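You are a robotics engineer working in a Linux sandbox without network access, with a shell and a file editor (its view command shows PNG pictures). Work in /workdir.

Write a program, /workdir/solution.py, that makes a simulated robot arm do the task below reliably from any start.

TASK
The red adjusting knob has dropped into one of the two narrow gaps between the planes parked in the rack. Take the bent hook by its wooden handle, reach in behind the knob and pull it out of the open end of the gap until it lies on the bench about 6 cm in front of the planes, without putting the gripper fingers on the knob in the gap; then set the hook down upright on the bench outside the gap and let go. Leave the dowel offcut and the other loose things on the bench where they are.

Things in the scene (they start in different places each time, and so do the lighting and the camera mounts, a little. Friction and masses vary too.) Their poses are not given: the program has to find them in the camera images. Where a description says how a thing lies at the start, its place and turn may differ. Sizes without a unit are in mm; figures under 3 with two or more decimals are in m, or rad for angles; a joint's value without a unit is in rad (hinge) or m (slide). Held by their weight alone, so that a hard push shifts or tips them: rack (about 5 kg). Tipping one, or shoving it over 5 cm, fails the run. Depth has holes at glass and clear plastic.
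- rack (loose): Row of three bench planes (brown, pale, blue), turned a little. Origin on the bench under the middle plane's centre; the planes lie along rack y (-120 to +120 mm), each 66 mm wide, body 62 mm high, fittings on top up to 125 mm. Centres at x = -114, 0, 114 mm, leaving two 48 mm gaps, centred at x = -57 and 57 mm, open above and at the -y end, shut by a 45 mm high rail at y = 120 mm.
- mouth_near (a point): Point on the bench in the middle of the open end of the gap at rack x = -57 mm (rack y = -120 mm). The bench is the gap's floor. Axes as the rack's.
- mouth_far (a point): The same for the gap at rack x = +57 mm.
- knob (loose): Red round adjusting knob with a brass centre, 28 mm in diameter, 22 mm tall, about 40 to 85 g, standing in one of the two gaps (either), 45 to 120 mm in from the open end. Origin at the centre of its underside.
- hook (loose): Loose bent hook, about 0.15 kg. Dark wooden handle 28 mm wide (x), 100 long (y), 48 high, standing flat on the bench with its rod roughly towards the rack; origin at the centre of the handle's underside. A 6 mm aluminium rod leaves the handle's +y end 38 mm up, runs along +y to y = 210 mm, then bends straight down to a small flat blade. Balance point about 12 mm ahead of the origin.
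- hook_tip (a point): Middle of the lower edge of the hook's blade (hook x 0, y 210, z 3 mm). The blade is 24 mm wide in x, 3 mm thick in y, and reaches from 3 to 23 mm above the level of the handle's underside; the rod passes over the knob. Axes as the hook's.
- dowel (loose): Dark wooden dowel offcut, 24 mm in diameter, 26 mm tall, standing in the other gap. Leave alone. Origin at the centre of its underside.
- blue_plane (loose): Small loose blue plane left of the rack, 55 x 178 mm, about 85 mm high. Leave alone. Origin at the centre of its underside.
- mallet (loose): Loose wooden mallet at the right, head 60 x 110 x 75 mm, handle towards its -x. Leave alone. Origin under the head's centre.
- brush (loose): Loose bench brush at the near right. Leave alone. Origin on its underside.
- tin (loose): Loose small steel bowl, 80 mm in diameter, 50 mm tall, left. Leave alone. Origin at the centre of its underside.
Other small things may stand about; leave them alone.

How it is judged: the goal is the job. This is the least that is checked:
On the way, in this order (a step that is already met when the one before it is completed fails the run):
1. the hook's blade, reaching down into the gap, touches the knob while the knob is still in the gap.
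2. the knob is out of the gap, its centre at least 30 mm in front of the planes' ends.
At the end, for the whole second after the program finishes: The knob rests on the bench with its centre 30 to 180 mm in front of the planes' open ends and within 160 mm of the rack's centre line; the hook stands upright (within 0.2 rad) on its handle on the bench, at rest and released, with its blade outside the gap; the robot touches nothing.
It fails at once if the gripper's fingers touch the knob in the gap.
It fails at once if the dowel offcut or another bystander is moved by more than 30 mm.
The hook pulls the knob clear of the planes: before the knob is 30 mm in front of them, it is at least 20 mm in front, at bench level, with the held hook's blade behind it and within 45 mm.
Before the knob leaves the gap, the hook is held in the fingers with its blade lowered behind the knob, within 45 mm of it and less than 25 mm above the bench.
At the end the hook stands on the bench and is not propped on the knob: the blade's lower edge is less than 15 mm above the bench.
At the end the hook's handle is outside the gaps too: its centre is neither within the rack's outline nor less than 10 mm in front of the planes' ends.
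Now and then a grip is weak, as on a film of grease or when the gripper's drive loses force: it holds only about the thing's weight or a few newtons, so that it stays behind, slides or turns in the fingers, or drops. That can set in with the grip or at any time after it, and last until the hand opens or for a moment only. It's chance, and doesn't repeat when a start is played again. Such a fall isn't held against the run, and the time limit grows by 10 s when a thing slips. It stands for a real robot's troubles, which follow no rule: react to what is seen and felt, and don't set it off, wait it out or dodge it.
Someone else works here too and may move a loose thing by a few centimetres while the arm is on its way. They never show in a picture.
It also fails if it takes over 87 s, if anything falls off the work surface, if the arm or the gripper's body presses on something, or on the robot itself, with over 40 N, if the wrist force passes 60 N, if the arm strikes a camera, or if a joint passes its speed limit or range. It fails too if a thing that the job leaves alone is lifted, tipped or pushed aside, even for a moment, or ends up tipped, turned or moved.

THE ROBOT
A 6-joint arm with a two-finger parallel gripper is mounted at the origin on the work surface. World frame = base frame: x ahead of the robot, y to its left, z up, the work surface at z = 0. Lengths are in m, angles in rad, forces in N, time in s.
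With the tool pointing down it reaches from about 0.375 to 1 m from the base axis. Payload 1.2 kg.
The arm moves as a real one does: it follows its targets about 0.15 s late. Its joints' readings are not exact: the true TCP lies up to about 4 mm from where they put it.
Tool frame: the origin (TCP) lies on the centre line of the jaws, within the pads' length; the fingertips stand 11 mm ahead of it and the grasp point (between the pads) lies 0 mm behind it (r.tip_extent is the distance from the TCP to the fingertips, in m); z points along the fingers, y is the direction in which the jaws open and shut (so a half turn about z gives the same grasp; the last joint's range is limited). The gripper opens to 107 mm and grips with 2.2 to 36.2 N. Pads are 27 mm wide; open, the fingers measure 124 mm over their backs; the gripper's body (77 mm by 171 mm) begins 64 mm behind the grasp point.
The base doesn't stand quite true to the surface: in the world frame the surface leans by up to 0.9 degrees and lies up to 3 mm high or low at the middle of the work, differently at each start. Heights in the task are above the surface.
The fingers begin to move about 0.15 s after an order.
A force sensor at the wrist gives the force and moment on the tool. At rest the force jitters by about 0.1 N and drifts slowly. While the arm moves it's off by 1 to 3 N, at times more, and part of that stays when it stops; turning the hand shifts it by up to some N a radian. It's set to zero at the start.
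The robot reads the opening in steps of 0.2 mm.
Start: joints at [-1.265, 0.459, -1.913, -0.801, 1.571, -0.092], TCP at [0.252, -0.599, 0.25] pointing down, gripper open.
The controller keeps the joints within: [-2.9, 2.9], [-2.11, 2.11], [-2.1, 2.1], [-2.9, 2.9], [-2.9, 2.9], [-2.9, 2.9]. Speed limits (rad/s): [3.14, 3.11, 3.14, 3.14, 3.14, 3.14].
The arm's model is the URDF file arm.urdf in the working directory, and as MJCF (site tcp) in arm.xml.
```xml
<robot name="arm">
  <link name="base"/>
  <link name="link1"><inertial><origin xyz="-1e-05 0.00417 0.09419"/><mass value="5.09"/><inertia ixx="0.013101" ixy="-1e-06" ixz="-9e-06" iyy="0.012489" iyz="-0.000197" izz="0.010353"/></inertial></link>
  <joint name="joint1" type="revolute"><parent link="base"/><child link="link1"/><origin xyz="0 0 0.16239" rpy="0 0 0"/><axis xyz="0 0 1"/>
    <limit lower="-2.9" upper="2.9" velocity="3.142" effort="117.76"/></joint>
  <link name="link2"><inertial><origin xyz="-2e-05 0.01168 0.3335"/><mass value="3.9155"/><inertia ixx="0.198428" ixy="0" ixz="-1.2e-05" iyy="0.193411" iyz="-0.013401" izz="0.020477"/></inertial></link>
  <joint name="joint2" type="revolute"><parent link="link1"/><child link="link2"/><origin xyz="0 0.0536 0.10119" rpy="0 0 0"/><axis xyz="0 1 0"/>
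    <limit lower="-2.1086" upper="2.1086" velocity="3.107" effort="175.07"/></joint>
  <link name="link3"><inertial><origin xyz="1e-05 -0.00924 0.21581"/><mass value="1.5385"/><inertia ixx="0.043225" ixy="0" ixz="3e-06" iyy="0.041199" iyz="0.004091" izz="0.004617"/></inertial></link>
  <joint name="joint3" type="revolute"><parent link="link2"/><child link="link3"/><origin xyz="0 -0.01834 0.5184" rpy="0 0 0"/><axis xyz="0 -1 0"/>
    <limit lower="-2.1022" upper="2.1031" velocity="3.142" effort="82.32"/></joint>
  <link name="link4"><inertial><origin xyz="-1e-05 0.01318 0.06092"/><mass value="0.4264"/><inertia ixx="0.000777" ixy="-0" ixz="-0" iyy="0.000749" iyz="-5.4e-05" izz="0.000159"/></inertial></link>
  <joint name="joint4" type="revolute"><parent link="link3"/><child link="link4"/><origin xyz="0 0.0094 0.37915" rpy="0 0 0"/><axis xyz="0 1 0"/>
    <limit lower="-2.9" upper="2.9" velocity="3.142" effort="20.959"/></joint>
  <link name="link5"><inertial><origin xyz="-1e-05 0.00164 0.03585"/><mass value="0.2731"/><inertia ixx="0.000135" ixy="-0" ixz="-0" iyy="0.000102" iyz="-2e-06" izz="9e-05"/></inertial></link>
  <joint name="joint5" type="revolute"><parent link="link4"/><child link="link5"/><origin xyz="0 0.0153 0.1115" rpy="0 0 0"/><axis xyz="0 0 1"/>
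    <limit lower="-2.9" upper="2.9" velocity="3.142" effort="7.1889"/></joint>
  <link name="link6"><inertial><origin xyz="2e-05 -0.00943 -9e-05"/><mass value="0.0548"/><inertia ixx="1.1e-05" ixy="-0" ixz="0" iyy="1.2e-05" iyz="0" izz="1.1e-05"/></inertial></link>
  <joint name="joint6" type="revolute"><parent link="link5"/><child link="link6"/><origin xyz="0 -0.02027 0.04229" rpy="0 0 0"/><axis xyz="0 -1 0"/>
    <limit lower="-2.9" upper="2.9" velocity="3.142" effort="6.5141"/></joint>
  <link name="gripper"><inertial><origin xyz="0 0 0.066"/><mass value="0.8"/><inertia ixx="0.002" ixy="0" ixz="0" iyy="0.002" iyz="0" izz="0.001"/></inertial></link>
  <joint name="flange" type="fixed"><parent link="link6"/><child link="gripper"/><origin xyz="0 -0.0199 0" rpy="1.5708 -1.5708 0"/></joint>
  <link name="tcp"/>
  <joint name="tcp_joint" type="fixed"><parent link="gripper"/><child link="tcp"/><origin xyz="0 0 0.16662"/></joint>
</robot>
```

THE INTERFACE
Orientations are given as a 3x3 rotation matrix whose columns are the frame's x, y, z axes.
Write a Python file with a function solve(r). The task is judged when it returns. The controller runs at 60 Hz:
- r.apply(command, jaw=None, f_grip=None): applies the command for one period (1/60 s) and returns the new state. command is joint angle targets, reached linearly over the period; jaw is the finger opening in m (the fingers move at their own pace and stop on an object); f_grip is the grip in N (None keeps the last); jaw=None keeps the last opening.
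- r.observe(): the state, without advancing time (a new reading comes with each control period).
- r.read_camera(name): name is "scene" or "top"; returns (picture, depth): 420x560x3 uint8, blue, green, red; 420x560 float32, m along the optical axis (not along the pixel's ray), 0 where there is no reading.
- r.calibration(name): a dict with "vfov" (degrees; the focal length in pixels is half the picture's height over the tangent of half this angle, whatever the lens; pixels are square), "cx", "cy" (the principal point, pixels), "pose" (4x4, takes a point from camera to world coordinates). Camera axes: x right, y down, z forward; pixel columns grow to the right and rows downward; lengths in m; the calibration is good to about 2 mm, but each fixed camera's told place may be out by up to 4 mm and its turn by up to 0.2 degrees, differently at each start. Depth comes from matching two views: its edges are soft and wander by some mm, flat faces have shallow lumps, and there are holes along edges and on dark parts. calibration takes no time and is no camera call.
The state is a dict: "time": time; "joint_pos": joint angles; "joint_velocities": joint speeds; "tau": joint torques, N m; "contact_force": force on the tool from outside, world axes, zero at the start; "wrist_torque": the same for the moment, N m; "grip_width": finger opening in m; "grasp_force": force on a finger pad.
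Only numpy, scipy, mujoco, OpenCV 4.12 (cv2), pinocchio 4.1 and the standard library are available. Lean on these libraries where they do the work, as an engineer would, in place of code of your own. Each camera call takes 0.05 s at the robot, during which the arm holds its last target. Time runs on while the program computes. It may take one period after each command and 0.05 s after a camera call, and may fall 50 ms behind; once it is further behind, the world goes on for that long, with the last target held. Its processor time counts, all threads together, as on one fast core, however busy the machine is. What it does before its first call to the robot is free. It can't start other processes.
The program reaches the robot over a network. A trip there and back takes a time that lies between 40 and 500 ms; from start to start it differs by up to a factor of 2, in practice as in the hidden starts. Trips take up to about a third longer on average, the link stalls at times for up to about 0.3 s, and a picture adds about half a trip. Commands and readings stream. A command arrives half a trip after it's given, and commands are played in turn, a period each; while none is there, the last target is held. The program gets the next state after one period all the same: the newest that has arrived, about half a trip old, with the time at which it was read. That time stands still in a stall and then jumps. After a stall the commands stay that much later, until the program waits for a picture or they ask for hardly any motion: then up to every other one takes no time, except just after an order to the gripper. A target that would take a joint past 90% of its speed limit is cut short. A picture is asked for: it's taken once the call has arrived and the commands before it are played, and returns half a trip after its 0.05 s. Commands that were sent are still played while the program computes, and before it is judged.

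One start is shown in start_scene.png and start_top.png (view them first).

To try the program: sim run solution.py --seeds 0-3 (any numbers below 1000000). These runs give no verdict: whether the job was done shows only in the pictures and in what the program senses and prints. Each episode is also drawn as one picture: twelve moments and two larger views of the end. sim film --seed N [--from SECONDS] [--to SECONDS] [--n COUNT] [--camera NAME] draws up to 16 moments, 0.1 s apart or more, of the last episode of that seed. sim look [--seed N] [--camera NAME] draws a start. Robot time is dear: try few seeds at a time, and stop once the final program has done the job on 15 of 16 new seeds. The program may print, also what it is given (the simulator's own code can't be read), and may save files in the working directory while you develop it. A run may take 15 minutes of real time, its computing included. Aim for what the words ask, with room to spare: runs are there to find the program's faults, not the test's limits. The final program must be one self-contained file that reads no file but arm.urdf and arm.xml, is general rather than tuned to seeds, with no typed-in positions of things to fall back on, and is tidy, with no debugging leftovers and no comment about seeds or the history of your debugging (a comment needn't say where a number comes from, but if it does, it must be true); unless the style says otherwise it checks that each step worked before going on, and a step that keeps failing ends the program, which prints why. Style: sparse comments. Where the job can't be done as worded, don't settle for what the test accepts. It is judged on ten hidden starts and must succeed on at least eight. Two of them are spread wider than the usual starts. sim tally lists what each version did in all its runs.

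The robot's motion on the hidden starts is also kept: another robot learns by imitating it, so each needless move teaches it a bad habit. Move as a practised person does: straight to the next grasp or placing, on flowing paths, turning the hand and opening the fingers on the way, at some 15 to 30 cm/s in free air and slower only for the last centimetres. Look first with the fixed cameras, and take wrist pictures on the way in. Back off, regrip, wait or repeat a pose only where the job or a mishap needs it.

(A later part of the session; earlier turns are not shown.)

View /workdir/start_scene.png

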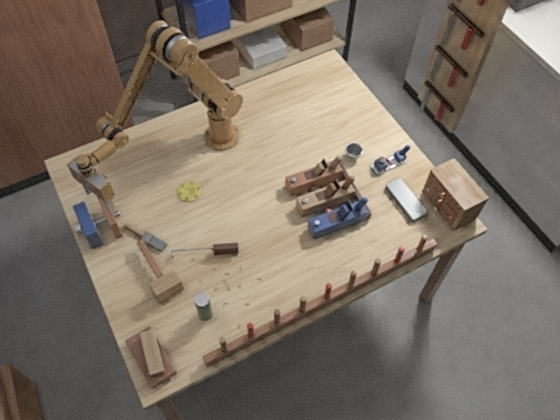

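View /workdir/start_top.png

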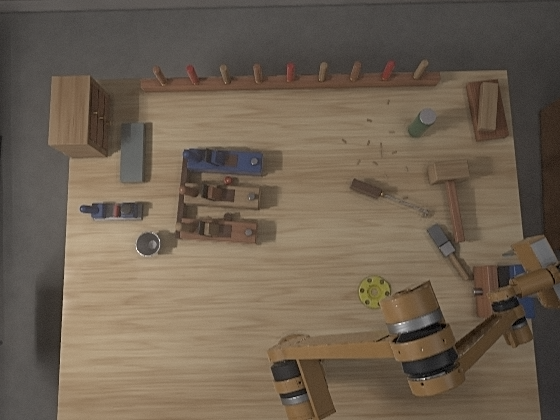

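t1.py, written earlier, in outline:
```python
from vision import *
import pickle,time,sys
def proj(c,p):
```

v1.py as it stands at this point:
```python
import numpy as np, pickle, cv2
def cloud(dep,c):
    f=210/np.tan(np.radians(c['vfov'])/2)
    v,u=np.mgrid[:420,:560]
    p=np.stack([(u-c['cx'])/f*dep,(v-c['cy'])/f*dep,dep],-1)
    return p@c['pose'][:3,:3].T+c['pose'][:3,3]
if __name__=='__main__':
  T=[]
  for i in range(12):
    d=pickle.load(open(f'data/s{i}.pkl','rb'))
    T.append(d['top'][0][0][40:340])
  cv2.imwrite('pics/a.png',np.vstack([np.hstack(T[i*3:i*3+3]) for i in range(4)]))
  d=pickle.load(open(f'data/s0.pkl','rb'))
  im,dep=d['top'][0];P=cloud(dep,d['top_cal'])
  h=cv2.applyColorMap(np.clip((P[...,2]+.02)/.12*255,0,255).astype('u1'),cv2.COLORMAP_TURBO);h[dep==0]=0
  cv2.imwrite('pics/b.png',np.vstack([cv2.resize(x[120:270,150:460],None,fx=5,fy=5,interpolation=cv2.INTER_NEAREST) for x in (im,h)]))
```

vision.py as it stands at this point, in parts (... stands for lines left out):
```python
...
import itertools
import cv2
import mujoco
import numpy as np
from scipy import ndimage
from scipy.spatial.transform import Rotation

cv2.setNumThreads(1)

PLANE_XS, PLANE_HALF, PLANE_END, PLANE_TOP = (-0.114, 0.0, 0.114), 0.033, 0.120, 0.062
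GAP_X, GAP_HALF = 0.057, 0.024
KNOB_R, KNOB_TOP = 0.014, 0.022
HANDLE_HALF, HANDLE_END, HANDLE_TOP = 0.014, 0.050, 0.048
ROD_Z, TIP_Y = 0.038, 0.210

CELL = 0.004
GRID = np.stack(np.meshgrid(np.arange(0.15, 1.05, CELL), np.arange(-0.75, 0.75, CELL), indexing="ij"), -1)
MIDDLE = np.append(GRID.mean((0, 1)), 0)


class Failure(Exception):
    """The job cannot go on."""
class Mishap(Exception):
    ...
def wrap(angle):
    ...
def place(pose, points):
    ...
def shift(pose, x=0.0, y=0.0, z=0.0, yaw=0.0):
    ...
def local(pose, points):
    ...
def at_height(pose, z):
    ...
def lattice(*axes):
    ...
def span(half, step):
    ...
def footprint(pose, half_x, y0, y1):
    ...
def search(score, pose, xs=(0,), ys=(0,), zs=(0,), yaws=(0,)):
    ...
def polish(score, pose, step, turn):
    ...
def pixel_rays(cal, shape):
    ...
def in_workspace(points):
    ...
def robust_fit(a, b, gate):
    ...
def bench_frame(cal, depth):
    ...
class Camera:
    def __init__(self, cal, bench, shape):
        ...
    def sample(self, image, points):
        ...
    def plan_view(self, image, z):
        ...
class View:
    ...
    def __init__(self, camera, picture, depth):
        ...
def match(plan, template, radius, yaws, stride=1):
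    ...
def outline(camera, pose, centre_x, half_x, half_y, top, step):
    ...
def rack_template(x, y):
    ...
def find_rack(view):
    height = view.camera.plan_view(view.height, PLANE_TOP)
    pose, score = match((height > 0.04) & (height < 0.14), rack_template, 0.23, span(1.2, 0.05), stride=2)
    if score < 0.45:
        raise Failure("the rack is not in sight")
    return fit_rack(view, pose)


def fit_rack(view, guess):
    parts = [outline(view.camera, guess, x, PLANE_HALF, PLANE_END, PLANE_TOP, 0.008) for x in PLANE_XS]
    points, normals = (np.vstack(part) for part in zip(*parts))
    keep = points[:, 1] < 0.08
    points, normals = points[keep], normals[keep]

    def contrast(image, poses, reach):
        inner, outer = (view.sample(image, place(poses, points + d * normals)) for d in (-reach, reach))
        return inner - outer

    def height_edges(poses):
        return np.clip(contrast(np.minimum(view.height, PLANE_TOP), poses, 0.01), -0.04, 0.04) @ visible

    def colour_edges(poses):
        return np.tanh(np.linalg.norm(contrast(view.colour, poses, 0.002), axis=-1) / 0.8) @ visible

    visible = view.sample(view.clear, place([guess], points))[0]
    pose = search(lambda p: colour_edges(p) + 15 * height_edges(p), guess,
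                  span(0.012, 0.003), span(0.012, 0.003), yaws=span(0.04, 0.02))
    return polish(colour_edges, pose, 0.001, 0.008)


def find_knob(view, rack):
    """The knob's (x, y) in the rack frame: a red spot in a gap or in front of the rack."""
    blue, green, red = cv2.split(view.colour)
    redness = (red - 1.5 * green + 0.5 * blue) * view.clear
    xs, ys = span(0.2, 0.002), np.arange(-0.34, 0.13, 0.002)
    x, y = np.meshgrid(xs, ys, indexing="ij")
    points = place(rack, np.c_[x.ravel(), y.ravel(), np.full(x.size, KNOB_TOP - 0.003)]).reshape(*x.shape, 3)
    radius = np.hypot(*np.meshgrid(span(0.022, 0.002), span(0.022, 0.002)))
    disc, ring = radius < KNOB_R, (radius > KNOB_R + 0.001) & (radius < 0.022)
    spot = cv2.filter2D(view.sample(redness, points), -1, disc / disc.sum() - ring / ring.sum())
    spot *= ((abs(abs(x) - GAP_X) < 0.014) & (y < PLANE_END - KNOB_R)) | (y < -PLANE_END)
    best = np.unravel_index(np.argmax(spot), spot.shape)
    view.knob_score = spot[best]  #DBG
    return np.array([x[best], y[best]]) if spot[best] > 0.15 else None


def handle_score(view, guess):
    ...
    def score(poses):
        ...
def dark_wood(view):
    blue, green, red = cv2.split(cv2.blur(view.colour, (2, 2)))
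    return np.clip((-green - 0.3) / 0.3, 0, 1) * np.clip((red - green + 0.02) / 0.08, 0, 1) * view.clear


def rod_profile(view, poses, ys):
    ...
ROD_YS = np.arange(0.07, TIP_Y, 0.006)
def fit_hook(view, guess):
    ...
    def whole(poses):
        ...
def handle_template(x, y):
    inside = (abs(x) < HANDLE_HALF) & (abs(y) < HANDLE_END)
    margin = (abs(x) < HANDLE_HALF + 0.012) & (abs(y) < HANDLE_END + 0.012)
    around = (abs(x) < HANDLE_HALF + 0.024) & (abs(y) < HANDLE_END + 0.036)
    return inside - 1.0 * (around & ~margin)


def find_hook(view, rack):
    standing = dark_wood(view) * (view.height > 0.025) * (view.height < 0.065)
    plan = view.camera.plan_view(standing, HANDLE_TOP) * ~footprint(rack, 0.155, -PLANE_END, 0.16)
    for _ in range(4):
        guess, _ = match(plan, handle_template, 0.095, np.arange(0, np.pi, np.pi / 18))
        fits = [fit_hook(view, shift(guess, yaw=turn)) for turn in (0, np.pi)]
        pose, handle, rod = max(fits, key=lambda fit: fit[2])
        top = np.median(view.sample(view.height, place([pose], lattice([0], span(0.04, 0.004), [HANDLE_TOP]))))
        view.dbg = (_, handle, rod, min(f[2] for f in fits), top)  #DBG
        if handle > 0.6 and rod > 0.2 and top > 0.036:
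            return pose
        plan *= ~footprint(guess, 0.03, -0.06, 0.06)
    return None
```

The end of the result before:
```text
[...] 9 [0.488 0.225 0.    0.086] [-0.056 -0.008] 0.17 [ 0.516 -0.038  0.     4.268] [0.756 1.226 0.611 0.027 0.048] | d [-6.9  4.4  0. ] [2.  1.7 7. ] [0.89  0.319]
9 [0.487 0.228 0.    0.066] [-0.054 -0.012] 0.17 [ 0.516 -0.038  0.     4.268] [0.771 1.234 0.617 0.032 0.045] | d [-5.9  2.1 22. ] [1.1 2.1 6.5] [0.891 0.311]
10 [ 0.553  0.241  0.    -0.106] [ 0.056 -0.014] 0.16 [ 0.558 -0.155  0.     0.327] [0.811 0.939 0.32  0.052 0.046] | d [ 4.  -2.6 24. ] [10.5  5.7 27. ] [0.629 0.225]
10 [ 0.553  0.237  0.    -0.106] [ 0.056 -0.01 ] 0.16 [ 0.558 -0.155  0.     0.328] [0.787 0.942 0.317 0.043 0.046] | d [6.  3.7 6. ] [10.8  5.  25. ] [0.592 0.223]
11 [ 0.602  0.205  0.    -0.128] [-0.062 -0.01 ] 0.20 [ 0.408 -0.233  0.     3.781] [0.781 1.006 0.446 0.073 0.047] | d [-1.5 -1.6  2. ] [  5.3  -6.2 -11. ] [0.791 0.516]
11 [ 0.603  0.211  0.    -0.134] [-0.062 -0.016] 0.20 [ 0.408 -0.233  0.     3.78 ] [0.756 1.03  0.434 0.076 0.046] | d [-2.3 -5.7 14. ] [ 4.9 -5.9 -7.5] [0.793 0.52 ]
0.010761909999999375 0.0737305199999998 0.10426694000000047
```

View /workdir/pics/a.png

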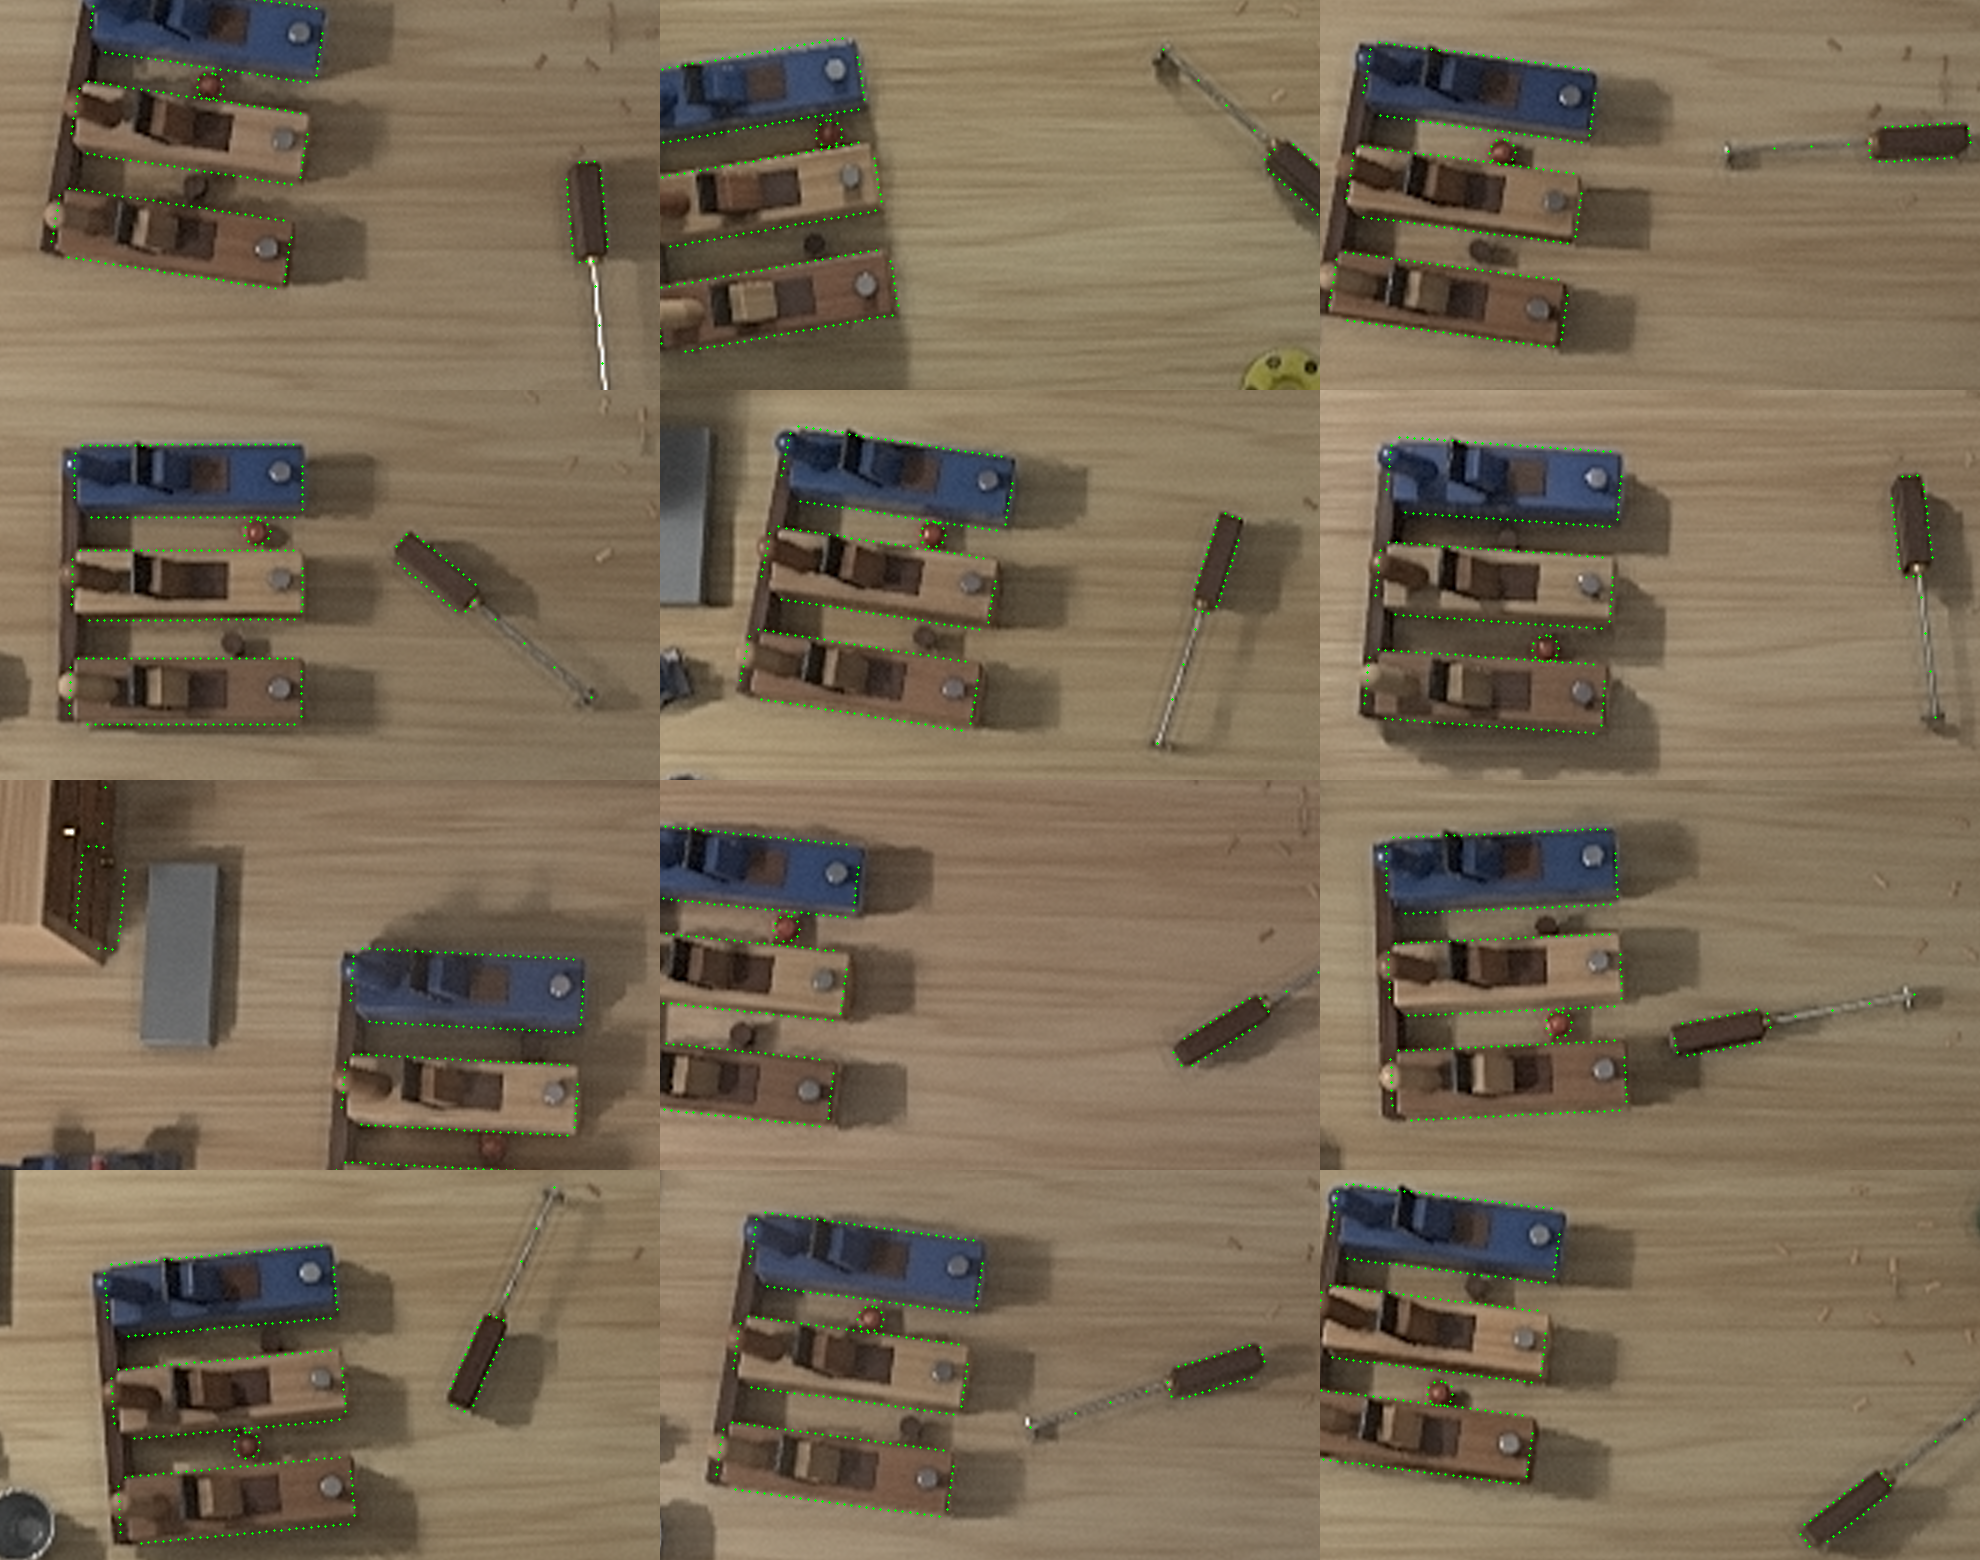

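```bash
cd /workdir; cat > t2.py <<'E'
from t1 import *
a=np.arange(16)*np.pi/8;N=np.c_[np.cos(a),np.sin(a),0*a]
def fitb(v,g,Y=-.092,Z=.066,R=.011):
    pts=np.vstack([N*R+[x,Y,Z] for x in PLANE_XS]);n=np.vstack([N]*3)
    def sc(p):
        d=v.sample(v.colour,place(p,pts-.003*n))-v.sample(v.colour,place(p,pts+.003*n))
        d=d.reshape(len(p),3,16,3).mean(2)
        return np.linalg.norm(d-.7*d.mean(-1,keepdims=True),axis=-1).__pow__(.5).sum(-1)
    return polish(sc,search(sc,g,span(.016,.002),span(.016,.002),yaws=span(.04,.02)),.001,.008)
x,y=np.meshgrid(span(.17,.001),np.arange(-.15,.0,.001),indexing='ij')
hx,hy=np.meshgrid(span(.04,.001),np.arange(-.07,.24,.001),indexing='ij')
A=[[],[],[]];H=[[],[]]
for i in range(12):
    d=pickle.load(open(f'data/s{i}.pkl','rb'))
    B=bench_frame(d['top_cal'],d['top'][0][1]);ct=Camera(d['top_cal'],B,(420,560));cs=Camera(d['scene_cal'],B,(420,560))
    for j in(0,1):
        v=View(ct,*d['top'][j]);s=View(cs,*d['scene'][j]);r0=find_rack(v);r=fitb(v,r0);r2=fitb(s,r)
        print(i,r,((r-r0)*1e3).round(1),((r2-r)*1e3).round(1))
        g=lambda r:place(r,np.c_[x.ravel(),y.ravel(),x.ravel()*0+.062]).reshape(*x.shape,3)
        A[0].append(v.sample(d['top'][j][0],g(r)));A[1].append(s.sample(d['scene'][j][0],g(r2)));A[2].append(v.sample(v.height,g(r)))
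        if i!=6:
            h=find_hook(v,r);G=place(h,np.c_[hx.ravel(),hy.ravel(),hx.ravel()*0+.042]).reshape(*hx.shape,3)
            H[0].append(v.sample(d['top'][j][0],G));H[1].append(v.sample(v.height,G))
A=[np.mean(a,0) for a in A];H=[np.mean(a,0) for a in H]
print((A[2][[56,170,284]].mean(0)[20:70:2]*1e3).round());print((H[1][40,::10]*1e3).round())
A[2]=np.dstack([A[2]*2500]*3)
o=[]
for a in A:
    a=cv2.resize(np.clip(a*1.4,0,255).astype('u1'),None,fx=3,fy=3)
    for c in PLANE_XS:cv2.rectangle(a,(91,int((c-.033+.17)*3000)+1),(500,int((c+.033+.17)*3000)+1),(0,255,0),1)
    o.append(a)
o=np.hstack(o);h=cv2.resize(np.clip(H[0]*1.5,0,255).astype('u1'),(o.shape[1],350))
cv2.imwrite('pics/a.png',np.vstack([o,h]))
E
python3 t2.py
```

View /workdir/pics/a.png

```text
0 [ 0.554  0.15   0.    -0.146] [ 0.6 -7.7  0.   8. ] [-17.9   9.    0.   -6. ]
0 [ 0.554  0.15   0.    -0.148] [ 0.4 -6.9  0.   8. ] [-17.5   8.2   0.   -6. ]
1 [0.429 0.303 0.    0.14 ] [ 1.8 -6.8  0.  -8. ] [ 3.9 -4.7  0.  -6. ]
1 [0.429 0.303 0.    0.14 ] [  1.7  -6.    0.  -14. ] [ 4.7 -4.6  0.  -6. ]
2 [ 0.531  0.22   0.    -0.116] [-0.7 -7.7  0.  10. ] [ -5.  -14.2   0.   42. ]
2 [ 0.53   0.22   0.    -0.116] [-0.3 -4.5  0.  -4. ] [ -5.2 -14.5   0.   44. ]
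3 [0.487 0.183 0.    0.024] [ 1.9 -5.7  0.   4. ] [-3.5 -0.   0.   8. ]
3 [0.487 0.183 0.    0.024] [ 2.4 -5.9  0.   0. ] [-4.   1.2  0.  10. ]
4 [ 0.607  0.282  0.    -0.138] [  0.7 -11.2   0.    4. ] [-12.5   7.8   0.   20. ]
4 [ 0.607  0.282  0.    -0.138] [  0.6 -11.5   0.    6. ] [-11.4   8.7   0.   10. ]
5 [ 0.556  0.249  0.    -0.068] [  0.7 -11.6   0.    2. ] [-7.5 -3.5  0.   2. ]
5 [ 0.556  0.249  0.    -0.068] [ 0.5 -9.5  0.  14. ] [-7.3 -3.5  0.  -2. ]
6 [ 0.526  0.209  0.    -0.036] [ 1.2 -8.1  0.   6. ] [-2.4  3.8  0.   2. ]
6 [ 0.526  0.209  0.    -0.036] [ 1.2 -8.3  0.   4. ] [-2.9  4.1  0.   4. ]
7 [ 0.468  0.302  0.    -0.08 ] [ 0.3 -5.3  0.   0. ] [-7.5  9.6  0.  -6. ]
7 [ 0.468  0.302  0.    -0.078] [ -0.5 -13.7   0.   -2. ] [-7.8  8.9  0.  -2. ]
8 [0.587 0.219 0.    0.084] [ 3.  -6.3  0.   8. ] [ 4.6 -1.1  0.  -4. ]
8 [0.587 0.219 0.    0.084] [ 3.  -6.6  0.  10. ] [ 4.1 -1.2  0.   2. ]
9 [0.49  0.22  0.    0.078] [ 2.2 -4.8  0.  -8. ] [-9.9  7.8  0.  -2. ]
9 [0.49 0.22 0.   0.08] [ 3.  -7.3  0.  14. ] [-11.3   6.6   0.    6. ]
10 [ 0.554  0.23   0.    -0.108] [  0.1 -11.1   0.   -2. ] [1.  6.9 0.  0. ]
10 [ 0.554  0.23   0.    -0.108] [ 0.9 -7.6  0.  -2. ] [0.5 6.7 0.  2. ]
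11 [ 0.603  0.2    0.    -0.142] [  0.8  -5.6   0.  -14. ] [-2.8 -0.4  0.  -2. ]
11 [ 0.603  0.2    0.    -0.14 ] [ -0.2 -10.8   0.   -6. ] [-2.6 -0.6  0.  -4. ]
[ 2.  4.  7. 13. 19. 27. 35. 43. 50. 55. 58. 61. 63. 65. 67. 68. 70. 70. 71. 71. 71. 70. 69. 68. 66.]
[ 0.  5. 30. 45. 47. 47. 46. 48. 47. 47. 46. 46. 39. 25. 16. 16. 16. 17. 15. 16. 16. 16. 14. 15. 13. 14. 15. 18. 11.  1. -0.]
```

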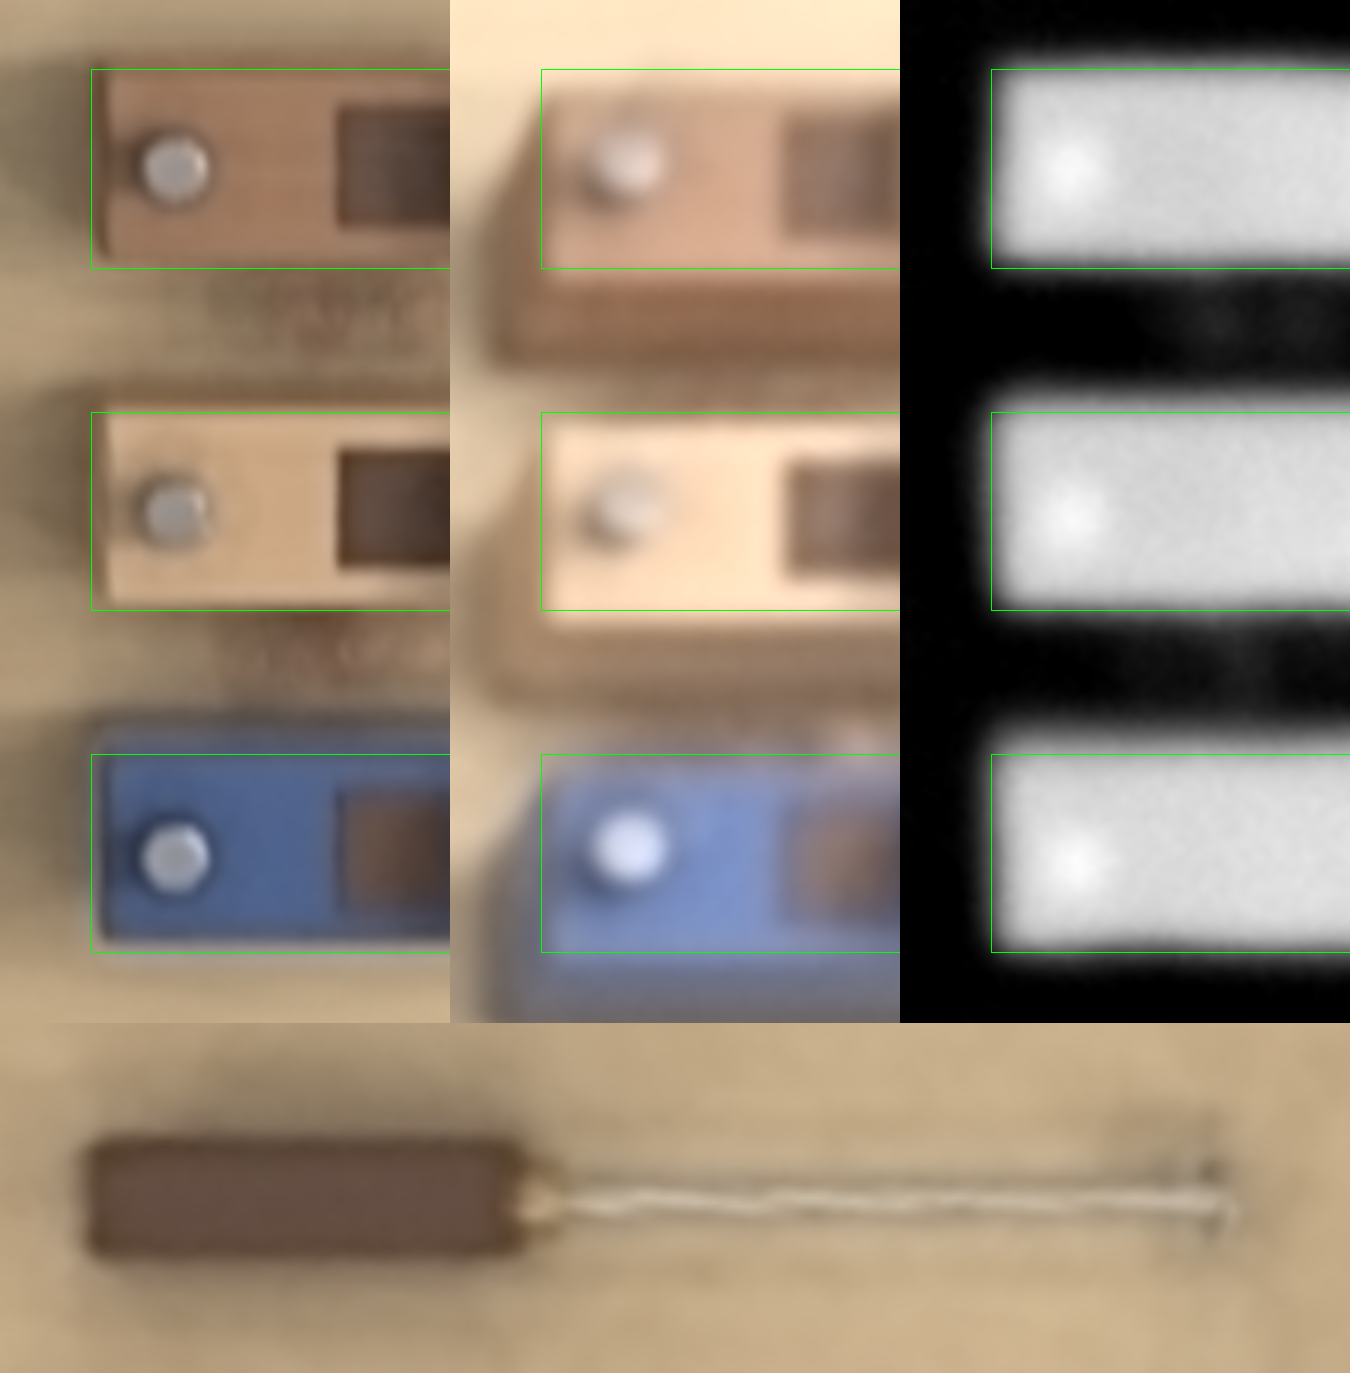

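```bash
cd /workdir; python3 - <<'E'
s=open('vision.py').read()
a=s.index('def fit_rack');b=s.index('def find_knob')
s=s[:a]+'''def fit_rack(view, guess, reach=0.012):
    """Refine on the planes' outlines and the steel buttons on their noses."""
    parts = [outline(view.camera, guess, x, PLANE_HALF, PLANE_END, PLANE_TOP, 0.012) for x in PLANE_XS]
    edges, normals = (np.vstack(part) for part in zip(*parts))
    keep = edges[:, 1] < 0.08
    edges, normals = edges[keep], normals[keep]
    angles = np.arange(12) * np.pi / 6
    spokes = np.tile(np.c_[np.cos(angles), np.sin(angles), 0 * angles], (3, 1))
    rims = np.repeat(lattice(PLANE_XS, [BUTTON_Y], [BUTTON_TOP]), 12, axis=0) + BUTTON_R * spokes
    height = np.minimum(view.height, PLANE_TOP)
    visible = view.sample(view.clear, place([guess], edges))[0] / len(edges)

    def contrast(image, poses, points, offsets):
        return view.sample(image, place(poses, points - offsets)) - view.sample(image, place(poses, points + offsets))

    def colour_score(poses):
        sides = np.linalg.norm(contrast(view.colour, poses, edges, 0.002 * normals), axis=-1)
        buttons = contrast(view.colour, poses, rims, 0.003 * spokes).reshape(-1, 3, 12, 3).mean(2)
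        buttons = np.linalg.norm(buttons - 0.7 * buttons.mean(-1, keepdims=True), axis=-1)
        return np.tanh(sides / 0.8) @ visible + np.sqrt(buttons).mean(-1)

    def full_score(poses):
        return colour_score(poses) + 15 * np.clip(contrast(height, poses, edges, 0.01 * normals), -0.04, 0.04) @ visible

    pose = search(full_score, guess, span(reach, 0.003), span(reach, 0.003), yaws=span(0.025, 0.025))
    return polish(colour_score, pose, 0.001, 0.008)


'''+s[b:]
s=s.replace("GAP_X, GAP_HALF =","BUTTON_Y, BUTTON_TOP, BUTTON_R = -0.098, 0.076, 0.011\nGAP_X, GAP_HALF =")
s=s.replace("spot[best] > 0.15","spot[best] > 0.07")
s=s.replace("np.clip((-green - 0.3) / 0.3, 0, 1) * np.clip((red - green + 0.02) / 0.08, 0, 1)","np.clip((-green - 0.1) / 0.4, 0, 1) * np.clip((red - green + 0.08) / 0.1, 0, 1)")
a=s.index('def find_hook')
s=s[:a]+'''def find_hook(view, rack, near=None):
    """The standing hook's pose, anywhere or close to an earlier pose."""
    height = cv2.blur(view.height, (3, 3))
    standing = np.sqrt(dark_wood(view)) * np.clip(height / 0.03, 0, 1) * (height < 0.07)
    plan = view.camera.plan_view(standing, 0.04) * ~footprint(rack, 0.155, -PLANE_END - 0.005, 0.16)
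    if near is not None:
        plan *= footprint(near, 0.11, -0.15, 0.15)
    yaws = np.arange(0, np.pi, np.pi / 18) if near is None else near[3] + span(0.8, 0.1)
    found = []
    for _ in range(3):
        guess, score = match(plan, handle_template, 0.095, yaws)
        if score < 0.2:
            break
        for turn in (0, np.pi) if near is None else (0,):
            pose, handle, rod = fit_hook(view, shift(guess, yaw=turn))
            top = np.median(view.sample(height, place([pose], lattice([0], span(0.04, 0.004), [HANDLE_TOP]))))
            view.dbg = getattr(view, "dbg", []) + [np.round([score, handle, rod, top], 3)]  #DBG
            if handle > 0.4 and rod > 0.1 and 0.03 < top < 0.065:
                found.append((score + handle + rod, pose))
        if found and score > 0.6:
            break
        plan *= ~footprint(guess, 0.03, -0.06, 0.06)
    return max(found, key=lambda item: item[0])[1] if found else None
'''
open('vision.py','w').write(s)
E
cat > arm.py <<'E'


# ---------------------------------------------------------------- the arm

class Arm:
    """Moves the downward hand; its yaw is that of the hook it would hold."""

    def __init__(self, r, bench):
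        self.r, self.bench = r, bench
        self.model = mujoco.MjModel.from_xml_path("arm.xml")
        self.data = mujoco.MjData(self.model)
        self.state = r.observe()
        self.q = np.array(self.state["joint_pos"], float)
        self.pose = self.pose_of(self.q)
        self.jaw = None

    def forward(self, q):
        self.data.qpos[:] = q
        mujoco.mj_kinematics(self.model, self.data)
        mujoco.mj_comPos(self.model, self.data)
        return self.data.site_xpos[0], self.data.site_xmat[0].reshape(3, 3)

    def pose_of(self, q):
        position = (self.forward(q)[0] - self.bench[:3, 3]) @ self.bench[:3, :3]
        return np.append(position, q[0] - q[5] - np.pi / 2)

    @staticmethod
    def wrist_angle(poses):
        radius = np.hypot(poses[..., 0], poses[..., 1])
        return np.arctan2(poses[..., 1], poses[..., 0]) - ARM_OFFSET / radius - poses[..., 3] - np.pi / 2

    def joints_for(self, pose):
        c, s = np.cos(pose[3]), np.sin(pose[3])
        axes = self.bench[:3, :3] @ np.array([[-s, c, 0], [c, s, 0], [0, 0, -1]])
        position = self.bench[:3, :3] @ pose[:3] + self.bench[:3, 3]
        q, jacobian = self.q.copy(), np.zeros((6, 6))
        for _ in range(3):
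            at, facing = self.forward(q)
            mujoco.mj_jacSite(self.model, self.data, jacobian[:3], jacobian[3:], 0)
            error = np.r_[position - at, 0.5 * np.cross(facing.T, axes.T).sum(0)]
            q = np.clip(q + np.linalg.solve(jacobian, error), *self.model.jnt_range.T)
        if np.linalg.norm(error) > 0.005:
            raise Failure("the next pose is out of the arm's reach")
        return q

    def step(self, pose):
        self.q, self.pose = self.joints_for(pose), pose
        self.state = self.r.apply(self.q, jaw=self.jaw, f_grip=GRIP)

    def move(self, legs, check=None, blend=0.4):
        """One flowing motion through (pose, speed) legs; stops on a collision."""
        knots, times = [self.pose], [0.0]
        for pose, speed in legs:
            change = pose - knots[-1]
            times.append(times[-1] + max(np.linalg.norm(change[:3]) / speed, abs(change[3]) / TURN_RATE, 1e-4))
            knots.append(pose)
        window = np.hanning(int(blend * RATE) + 2)[1:-1]
        ticks = np.arange(2 - len(window), np.ceil(times[-1] * RATE) + len(window)) / RATE
        path = [np.convolve(np.interp(ticks, times, axis), window / window.sum(), "valid") for axis in zip(*knots)]
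        rest = np.array(self.state["contact_force"])
        for pose in np.transpose(path):
            self.step(pose)
            trouble = check and check(self.state, self.state["contact_force"] - rest)
            if trouble:
                self.move([(self.pose_of(self.state["joint_pos"]), FAST)], blend=0.2)
                raise Mishap(trouble)

    def wait(self, condition, timeout):
        for _ in range(int(timeout * RATE)):
            if condition(self.state):
                return True
            self.step(self.pose)
        return False


# ---------------------------------------------------------------- carrying the hook

def terrain_map(view, hook):
    """Height of whatever stands on the bench, without the hook."""
    height = cv2.medianBlur(view.height, 3)
    camera = view.camera
    points = camera.origin + camera.rays * (camera.bench_depth * (1 - height / camera.origin[2]))[..., None]
    cells = np.rint((points[..., :2] - GRID[0, 0]) / CELL).astype(int)
    low = cv2.erode((height < 0.22).astype(np.uint8), np.ones((13, 13), np.uint8)) > 0
    use = low & (height > 0.014) & ((cells >= 0) & (cells < GRID.shape[:2])).all(-1)
    terrain = np.zeros(GRID.shape[:2], np.float32)
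    np.maximum.at(terrain, tuple(cells[use].T), height[use])
    return terrain * ~(footprint(hook, 0.028, -0.064, 0.07) | footprint(hook, 0.02, 0, TIP_Y + 0.014))


def plan_carry(terrain, start, goal, hand_yaws):
    """The lowest short sweep of the hook from start to goal that clears everything.

    hand_yaws maps each possible yaw of the hand at the start to its cost.
    Returns the hook's poses and the hand's yaw.
    """
    s = np.linspace(0, 1, 31)
    turn = wrap(goal[3] - start[3])
    options = lattice([turn, turn - np.copysign(2 * np.pi, turn)], [-0.8, 0, 0.8], span(0.15, 0.05), span(0.15, 0.05))
    paths = start + s[:, None] * (goal - start) + np.zeros((len(options), 1, 1))
    paths[..., :2] += 4 * (s * (1 - s))[:, None] * options[:, None, 2:]
    paths[..., 3] = start[3] + options[:, :1] * (s + options[:, 1:2] * s * (1 - s))
    cost = np.linalg.norm(np.diff(paths, axis=1) * [1, 1, 0, FAST / TURN_RATE], axis=-1).sum(-1)
    radius = np.hypot(paths[..., 0], paths[..., 1])
    cost[radius.min(-1) < min(MIN_REACH, *radius[0, [0, -1]]) - 0.001] = np.inf
    cost = np.array([np.where(abs(Arm.wrist_angle(paths + [0, 0, 0, yaw - start[3]])).max(-1) < WRIST_RANGE,
                              cost + extra, np.inf) for yaw, extra in hand_yaws.items()])

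    def room(level, points, radii):
        distance = CELL * cv2.distanceTransform((terrain < level).astype(np.uint8), cv2.DIST_L2, 5)
        cells = (place(paths, points)[..., :2] - GRID[0, 0]) / CELL
        return (ndimage.map_coordinates(distance, np.moveaxis(cells, -1, 0), order=1, mode="nearest") - radii).min(-1)

    spine = lattice([0], np.linspace(-0.04, TIP_Y, 18), [0])
    for lift in (LIFT, 0.06, 0.1, 0.15):
        gap = np.minimum(room(lift - 0.015, spine, np.where(spine[:, 1] < HANDLE_END, 0.018, 0.01)),
                         room(lift + GRASP_Z + PALM - 0.015, lattice(span(0.05, 0.025), [0], [0]), 0.052))
        needed = np.minimum(0.018, np.minimum(gap[:, :1] + 0.05 * s, gap[:, -1:] + 0.05 * (1 - s)) - 0.004)
        total = cost + np.where((gap >= needed).all(-1), 20 * np.maximum(0.035 - gap, 0).mean(-1), np.inf)
        if np.isfinite(total.min()):
            hand, best = np.unravel_index(np.argmin(total), total.shape)
            paths[best, :, 2] = lift
            return paths[best], list(hand_yaws)[hand]
    return None, None
E
cat > consts.py <<'E'
RATE = 60
ARM_OFFSET, MIN_REACH, WRIST_RANGE, PALM = 0.060, 0.39, 2.8, 0.064
FAST, CAREFUL, SLOW, TURN_RATE = 0.27, 0.14, 0.06, 1.5
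GRIP, JAW_OPEN = 16.0, 0.068
GRASP_Y, GRASP_Z, HOVER = 0.008, 0.023, 0.125
LIFT, SKIM = 0.032, 0.004       # the hook's height when passing over the knob, and when pulling
STANDOFF, BEHIND, PULL_OUT = 0.035, 0.034, 0.060

E
cat > job0.py <<'E'


def solve(r):
    pics={n:r.read_camera(n) for n in('top','scene')}
    B=bench_frame(r.calibration('top'),pics['top'][1])
    C={n:Camera(r.calibration(n),B,(420,560)) for n in pics}
    v=View(C['top'],*pics['top']);s=View(C['scene'],*pics['scene'])
    rack=find_rack(v);kn=find_knob(v,rack);hook=find_hook(v,rack);bias=.4*(fit_rack(s,rack,.021)-rack)*[1,1,0,0]
    arm=Arm(r,B);T=terrain_map(v,hook)
    goal=shift(rack,np.copysign(GAP_X,kn[0]),-PLANE_END-STANDOFF-TIP_Y)
    path,yaw=plan_carry(T,hook,goal,{y:.03*abs(y-arm.pose[3]) for y in wrap(hook[3])+np.pi*np.arange(-3,3)})
    hand=lambda p:shift(p,y=GRASP_Y,z=GRASP_Z,yaw=yaw-hook[3])+bias
    print(hook,bias,path[[0,15,30]],yaw)
    arm.jaw=JAW_OPEN;arm.move([(at_height(hand(hook),HOVER),FAST)],blend=.5)
    r.read_camera('scene');r.read_camera('top')
    arm.move([(shift(hand(hook),z=.015),CAREFUL),(hand(hook),SLOW)]);arm.jaw=0
    arm.wait(lambda s:s['grasp_force']>.7*GRIP,2)
    arm.move([(hand(path[0]),CAREFUL)]+[(hand(p),FAST) for p in path[1:]]+[(hand(at_height(path[-1],LIFT)),CAREFUL)])
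    r.read_camera('scene');r.read_camera('top');r.read_camera('scene')
    r.note=dict(exp=at_height(path[-1],LIFT),hook=hook,rack=rack)
E
cat > rec.py <<'E'


_solve = solve
class Rec:
    def __init__(s, r): s.r=r; s.log=[]; s.pics=[]; s.tip_extent=r.tip_extent; s.note=None
    def observe(s): return s.r.observe()
    def calibration(s,n): return s.r.calibration(n)
    def apply(s,q,jaw=None,f_grip=None):
        st=s.r.apply(q,jaw=jaw,f_grip=f_grip); s.log.append((np.array(q),jaw,st)); return st
    def read_camera(s,n):
        p=s.r.read_camera(n); s.pics.append((n,len(s.log),p)); return p
def solve(r):
    import pickle
    np.set_printoptions(precision=4,suppress=True,linewidth=200)
    R=Rec(r)
    try: _solve(R)
    finally:
        k=int(r.calibration('top')['pose'][0,3]*1e6); print('rec',k)
        pickle.dump(dict(log=R.log,pics=R.pics,note=R.note,cal={n:r.calibration(n) for n in('top','scene')}),open('data/%s_%d.pkl'%(TAG,k),'wb'))
E
cat > build.py <<'E'
import sys
R=lambda f:open(f).read()
s=R('vision.py').replace('CELL = 0.004',R('consts.py')+'CELL = 0.004')+R('arm.py')+R(sys.argv[1])
open('dev.py','w').write(s+R('rec.py')+'TAG=%r\n'%sys.argv[2])
open('solution.py','w').write(''.join(l for l in s.splitlines(True) if '#DBG' not in l))
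E
python3 build.py job0.py p
cat > t3.py <<'E'
from dev import *
import pickle,time
np.set_printoptions(precision=3,suppress=True,linewidth=200)
for i in range(12):
    d=pickle.load(open(f'data/s{i}.pkl','rb'))
    B=bench_frame(d['top_cal'],d['top'][0][1]);ct=Camera(d['top_cal'],B,(420,560));cs=Camera(d['scene_cal'],B,(420,560))
    for j in(0,1):
        v=View(ct,*d['top'][j]);rack=find_rack(v);kn=find_knob(v,rack);h=find_hook(v,rack)
        s=View(cs,*d['scene'][j]);r2=fit_rack(s,rack,.021);h2=find_hook(s,r2,h)
        print(i,rack,kn,h,'| d',((r2-rack)*1e3)[[0,1,3]].round(1),h2 is not None and ((h2-h)*1e3)[[0,1,3]].round(1),s.dbg[0])
    t=time.time();T=terrain_map(v,h);goal=shift(rack,np.copysign(GAP_X,kn[0]),-PLANE_END-STANDOFF-TIP_Y)
    path,yaw=plan_carry(T,h,goal,{y:.03*abs(y+2.74) for y in wrap(h[3])+np.pi*np.arange(-3,3)})
    print('    plan',path[0,2],path[15]-(path[0]+path[-1])/2,path[-1]-path[0],round(yaw,2),round(time.time()-t,3),v.dbg[:2])
E
python3 t3.py
```

```text
0 [ 0.554  0.156  0.    -0.152] [ 0.056 -0.01 ] [ 0.469 -0.261  0.     1.626] | d [-13.1   3.1   3. ] [-10.6   2.4 -22. ] [0.793 0.809 0.158 0.042]
0 [ 0.554  0.156  0.    -0.152] [ 0.056 -0.008] [ 0.468 -0.261  0.     1.626] | d [-12.9   3.8   5. ] [-12.3   2.1 -26.5] [0.813 0.799 0.19  0.038]
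    plan 0.032 [ 0.05   0.     0.    -0.356] [ 0.087  0.048  0.    -1.778] -1.52 0.028 [array([0.929, 1.023, 0.988, 0.048]), array([0.929, 1.018, 0.032, 0.048])]
1 [0.427 0.308 0.    0.137] [ 0.056 -0.076] [ 0.43  -0.272  0.     5.517] | d [ 4.4 -8.5 23. ] [10.  -6.9 14.5] [0.881 0.85  0.237 0.042]
1 [0.428 0.309 0.    0.135] [ 0.056 -0.076] [ 0.43  -0.273  0.     5.515] | d [ 5.4 -6.6  3. ] [ 9.7 -7.9 18. ] [0.854 0.846 0.239 0.038]
    plan 0.032 [0. 0. 0. 0.] [0.103 0.227 0.    0.903] -3.91 0.024 [array([0.913, 1.063, 0.049, 0.047]), array([0.913, 1.065, 0.435, 0.047])]
2 [ 0.531  0.225  0.    -0.119] [ 0.054 -0.03 ] [ 0.6   -0.266  0.     0.082] | d [-4.8  6.4  6. ] False [0.863 0.86  0.201 0.029]
2 [ 0.531  0.225  0.    -0.119] [ 0.054 -0.03 ] [ 0.6   -0.265  0.     0.077] | d [-4.   6.8 -2. ] [-0.9  6.6 18.5] [0.853 0.858 0.196 0.033]
    plan 0.032 [-0.05  0.    0.    0.  ] [-0.056  0.12   0.    -0.196] -3.06 0.024 [array([0.937, 1.03 , 0.294, 0.047]), array([0.937, 1.014, 0.052, 0.047])]
3 [0.485 0.189 0.    0.021] [ 0.06 -0.07] [ 0.506 -0.075  0.     2.467] | d [ 1.1 -3.5 21. ] [-0.2 -5.1 61. ] [0.891 0.791 0.158 0.037]
3 [0.485 0.189 0.    0.023] [ 0.06 -0.07] [ 0.505 -0.076  0.     2.469] | d [ 0.5 -2.5 21. ] [ 1.2 -4.7 58.5] [0.864 0.786 0.164 0.039]
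    plan 0.032 [ 0.    -0.05   0.    -0.489] [ 0.045 -0.099  0.    -2.446] -0.67 0.025 [array([0.915, 0.819, 0.371, 0.045]), array([0.915, 0.825, 0.131, 0.044])]
4 [ 0.606  0.287  0.    -0.135] [ 0.06 -0.04] [ 0.629 -0.074  0.     1.262] | d [-7.1  5.3 25. ] [-1.5  3.4 -4. ] [0.847 0.774 0.529 0.041]
4 [ 0.606  0.287  0.    -0.133] [ 0.06 -0.04] [ 0.629 -0.074  0.     1.262] | d [-6.9  5.5 23. ] [-1.   2.6 -6.5] [0.929 0.783 0.519 0.048]
    plan 0.032 [ 0.   -0.05  0.    0.  ] [-0.015 -0.009  0.    -1.395] -1.88 0.026 [array([0.872, 1.059, 0.781, 0.046]), array([0.872, 1.061, 0.028, 0.046])]
5 [ 0.555  0.255  0.    -0.073] [-0.062 -0.052] [ 0.617 -0.187  0.     1.648] | d [-2.7 -6.5 15. ] [ 5.  -5.4 -2. ] [0.938 0.935 0.209 0.043]
5 [ 0.554  0.255  0.    -0.061] [-0.062 -0.05 ] [ 0.617 -0.187  0.     1.648] | d [-1.9 -6.9  8. ] [ 5.4 -5.4 -1. ] [0.926 0.927 0.22  0.046]
    plan 0.032 [0. 0. 0. 0.] [-0.142  0.081  0.    -1.709] -1.49 0.024 [array([0.923, 1.015, 0.493, 0.045]), array([0.923, 1.016, 0.017, 0.046])]
6 [ 0.524  0.214  0.    -0.033] [-0.05 -0.03] [ 0.668 -0.172  0.     1.838] | d [3.  1.2 8. ] [  8.2  -0.7 -27. ] [0.889 0.732 0.787 0.038]
6 [ 0.524  0.214  0.    -0.031] [-0.05 -0.03] [ 0.668 -0.172  0.     1.838] | d [3.5 0.9 4. ] [  8.4  -0.1 -24. ] [0.908 0.735 0.802 0.043]
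    plan 0.032 [-0.05  -0.05   0.    -0.374] [-0.212  0.023  0.    -1.869] -1.3 0.026 [array([0.907, 0.795, 0.851, 0.046]), array([0.907, 0.794, 0.03 , 0.046])]
7 [ 0.468  0.307  0.    -0.081] [ 0.058 -0.046] [ 0.423 -0.208  0.     3.715] | d [-1.3  5.1 -6. ] [ -1.3   1.7 -10.5] [0.843 0.835 0.344 0.036]
7 [ 0.468  0.307  0.    -0.079] [ 0.058 -0.046] [ 0.423 -0.208  0.     3.715] | d [-1.5  5.7 -1. ] [ -1.6   3.  -13. ] [0.871 0.841 0.321 0.035]
    plan 0.032 [0. 0. 0. 0.] [0.073 0.147 0.    2.489] -2.57 0.026 [array([0.859, 1.148, 0.037, 0.046]), array([0.859, 1.145, 0.447, 0.046])]
8 [0.584 0.224 0.    0.085] [-0.054 -0.05 ] [ 0.529 -0.002  0.     3.358] | d [10.4 -4.6  2. ] [ 5.1  2.6 26.5] [0.844 0.738 0.152 0.036]
8 [0.583 0.224 0.    0.085] [-0.054 -0.05 ] [ 0.529 -0.005  0.     3.354] | d [10.9 -4.6  2. ] [ 6.7  0.6 24.5] [0.864 0.73  0.138 0.033]
    plan 0.032 [ 0.   -0.05  0.    0.  ] [ 0.028 -0.139  0.     3.014] -2.93 0.027 [array([0.843, 1.055, 0.131, 0.044]), array([0.843, 1.068, 0.697, 0.044])]
9 [0.488 0.226 0.    0.083] [-0.056 -0.01 ] [ 0.517 -0.038  0.     4.268] | d [-5.2  5.1 -2. ] [1.7 1.7 7.5] [0.845 0.905 0.32  0.038]
9 [0.488 0.226 0.    0.079] [-0.056 -0.01 ] [ 0.517 -0.038  0.     4.268] | d [-6.   2.5 13. ] [-1.8  3.2  7. ] [0.795 0.907 0.316 0.032]
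    plan 0.032 [ 0.    -0.05   0.     0.419] [-0.057 -0.104  0.     2.094] -2.02 0.024 [array([0.825, 1.237, 0.031, 0.045]), array([0.825, 1.237, 0.624, 0.044])]
10 [ 0.553  0.234  0.    -0.114] [ 0.054 -0.006] [ 0.558 -0.155  0.     0.327] | d [ 5.9  3.2 17. ] [ 9.8  5.8 22.5] [0.923 0.757 0.226 0.039]
10 [ 0.553  0.234  0.    -0.113] [ 0.056 -0.006] [ 0.558 -0.155  0.     0.328] | d [ 5.3  4.  17. ] [10.4  5.3 22. ] [0.886 0.749 0.225 0.044]
    plan 0.032 [-0.05  0.    0.    0.  ] [ 0.01   0.02   0.    -0.441] -2.81 0.024 [array([0.883, 0.949, 0.317, 0.046]), array([0.883, 0.947, 0.043, 0.046])]
11 [ 0.602  0.205  0.    -0.139] [-0.062 -0.01 ] [ 0.413 -0.239  0.     3.779] | d [ 0.2 -2.3 10. ] [-0.2  0.6 -7. ] [0.835 0.822 0.518 0.036]
11 [ 0.602  0.205  0.    -0.14 ] [-0.062 -0.01 ] [ 0.408 -0.233  0.     3.78 ] | d [ 0.7 -2.4  2. ] [ 5.  -5.7 -7. ] [0.777 0.822 0.521 0.037]
    plan 0.032 [0.    0.    0.    0.473] [0.087 0.084 0.    2.363] -2.5 0.025 [array([0.85 , 1.038, 0.077, 0.046]), array([0.85 , 1.039, 0.434, 0.046])]
```

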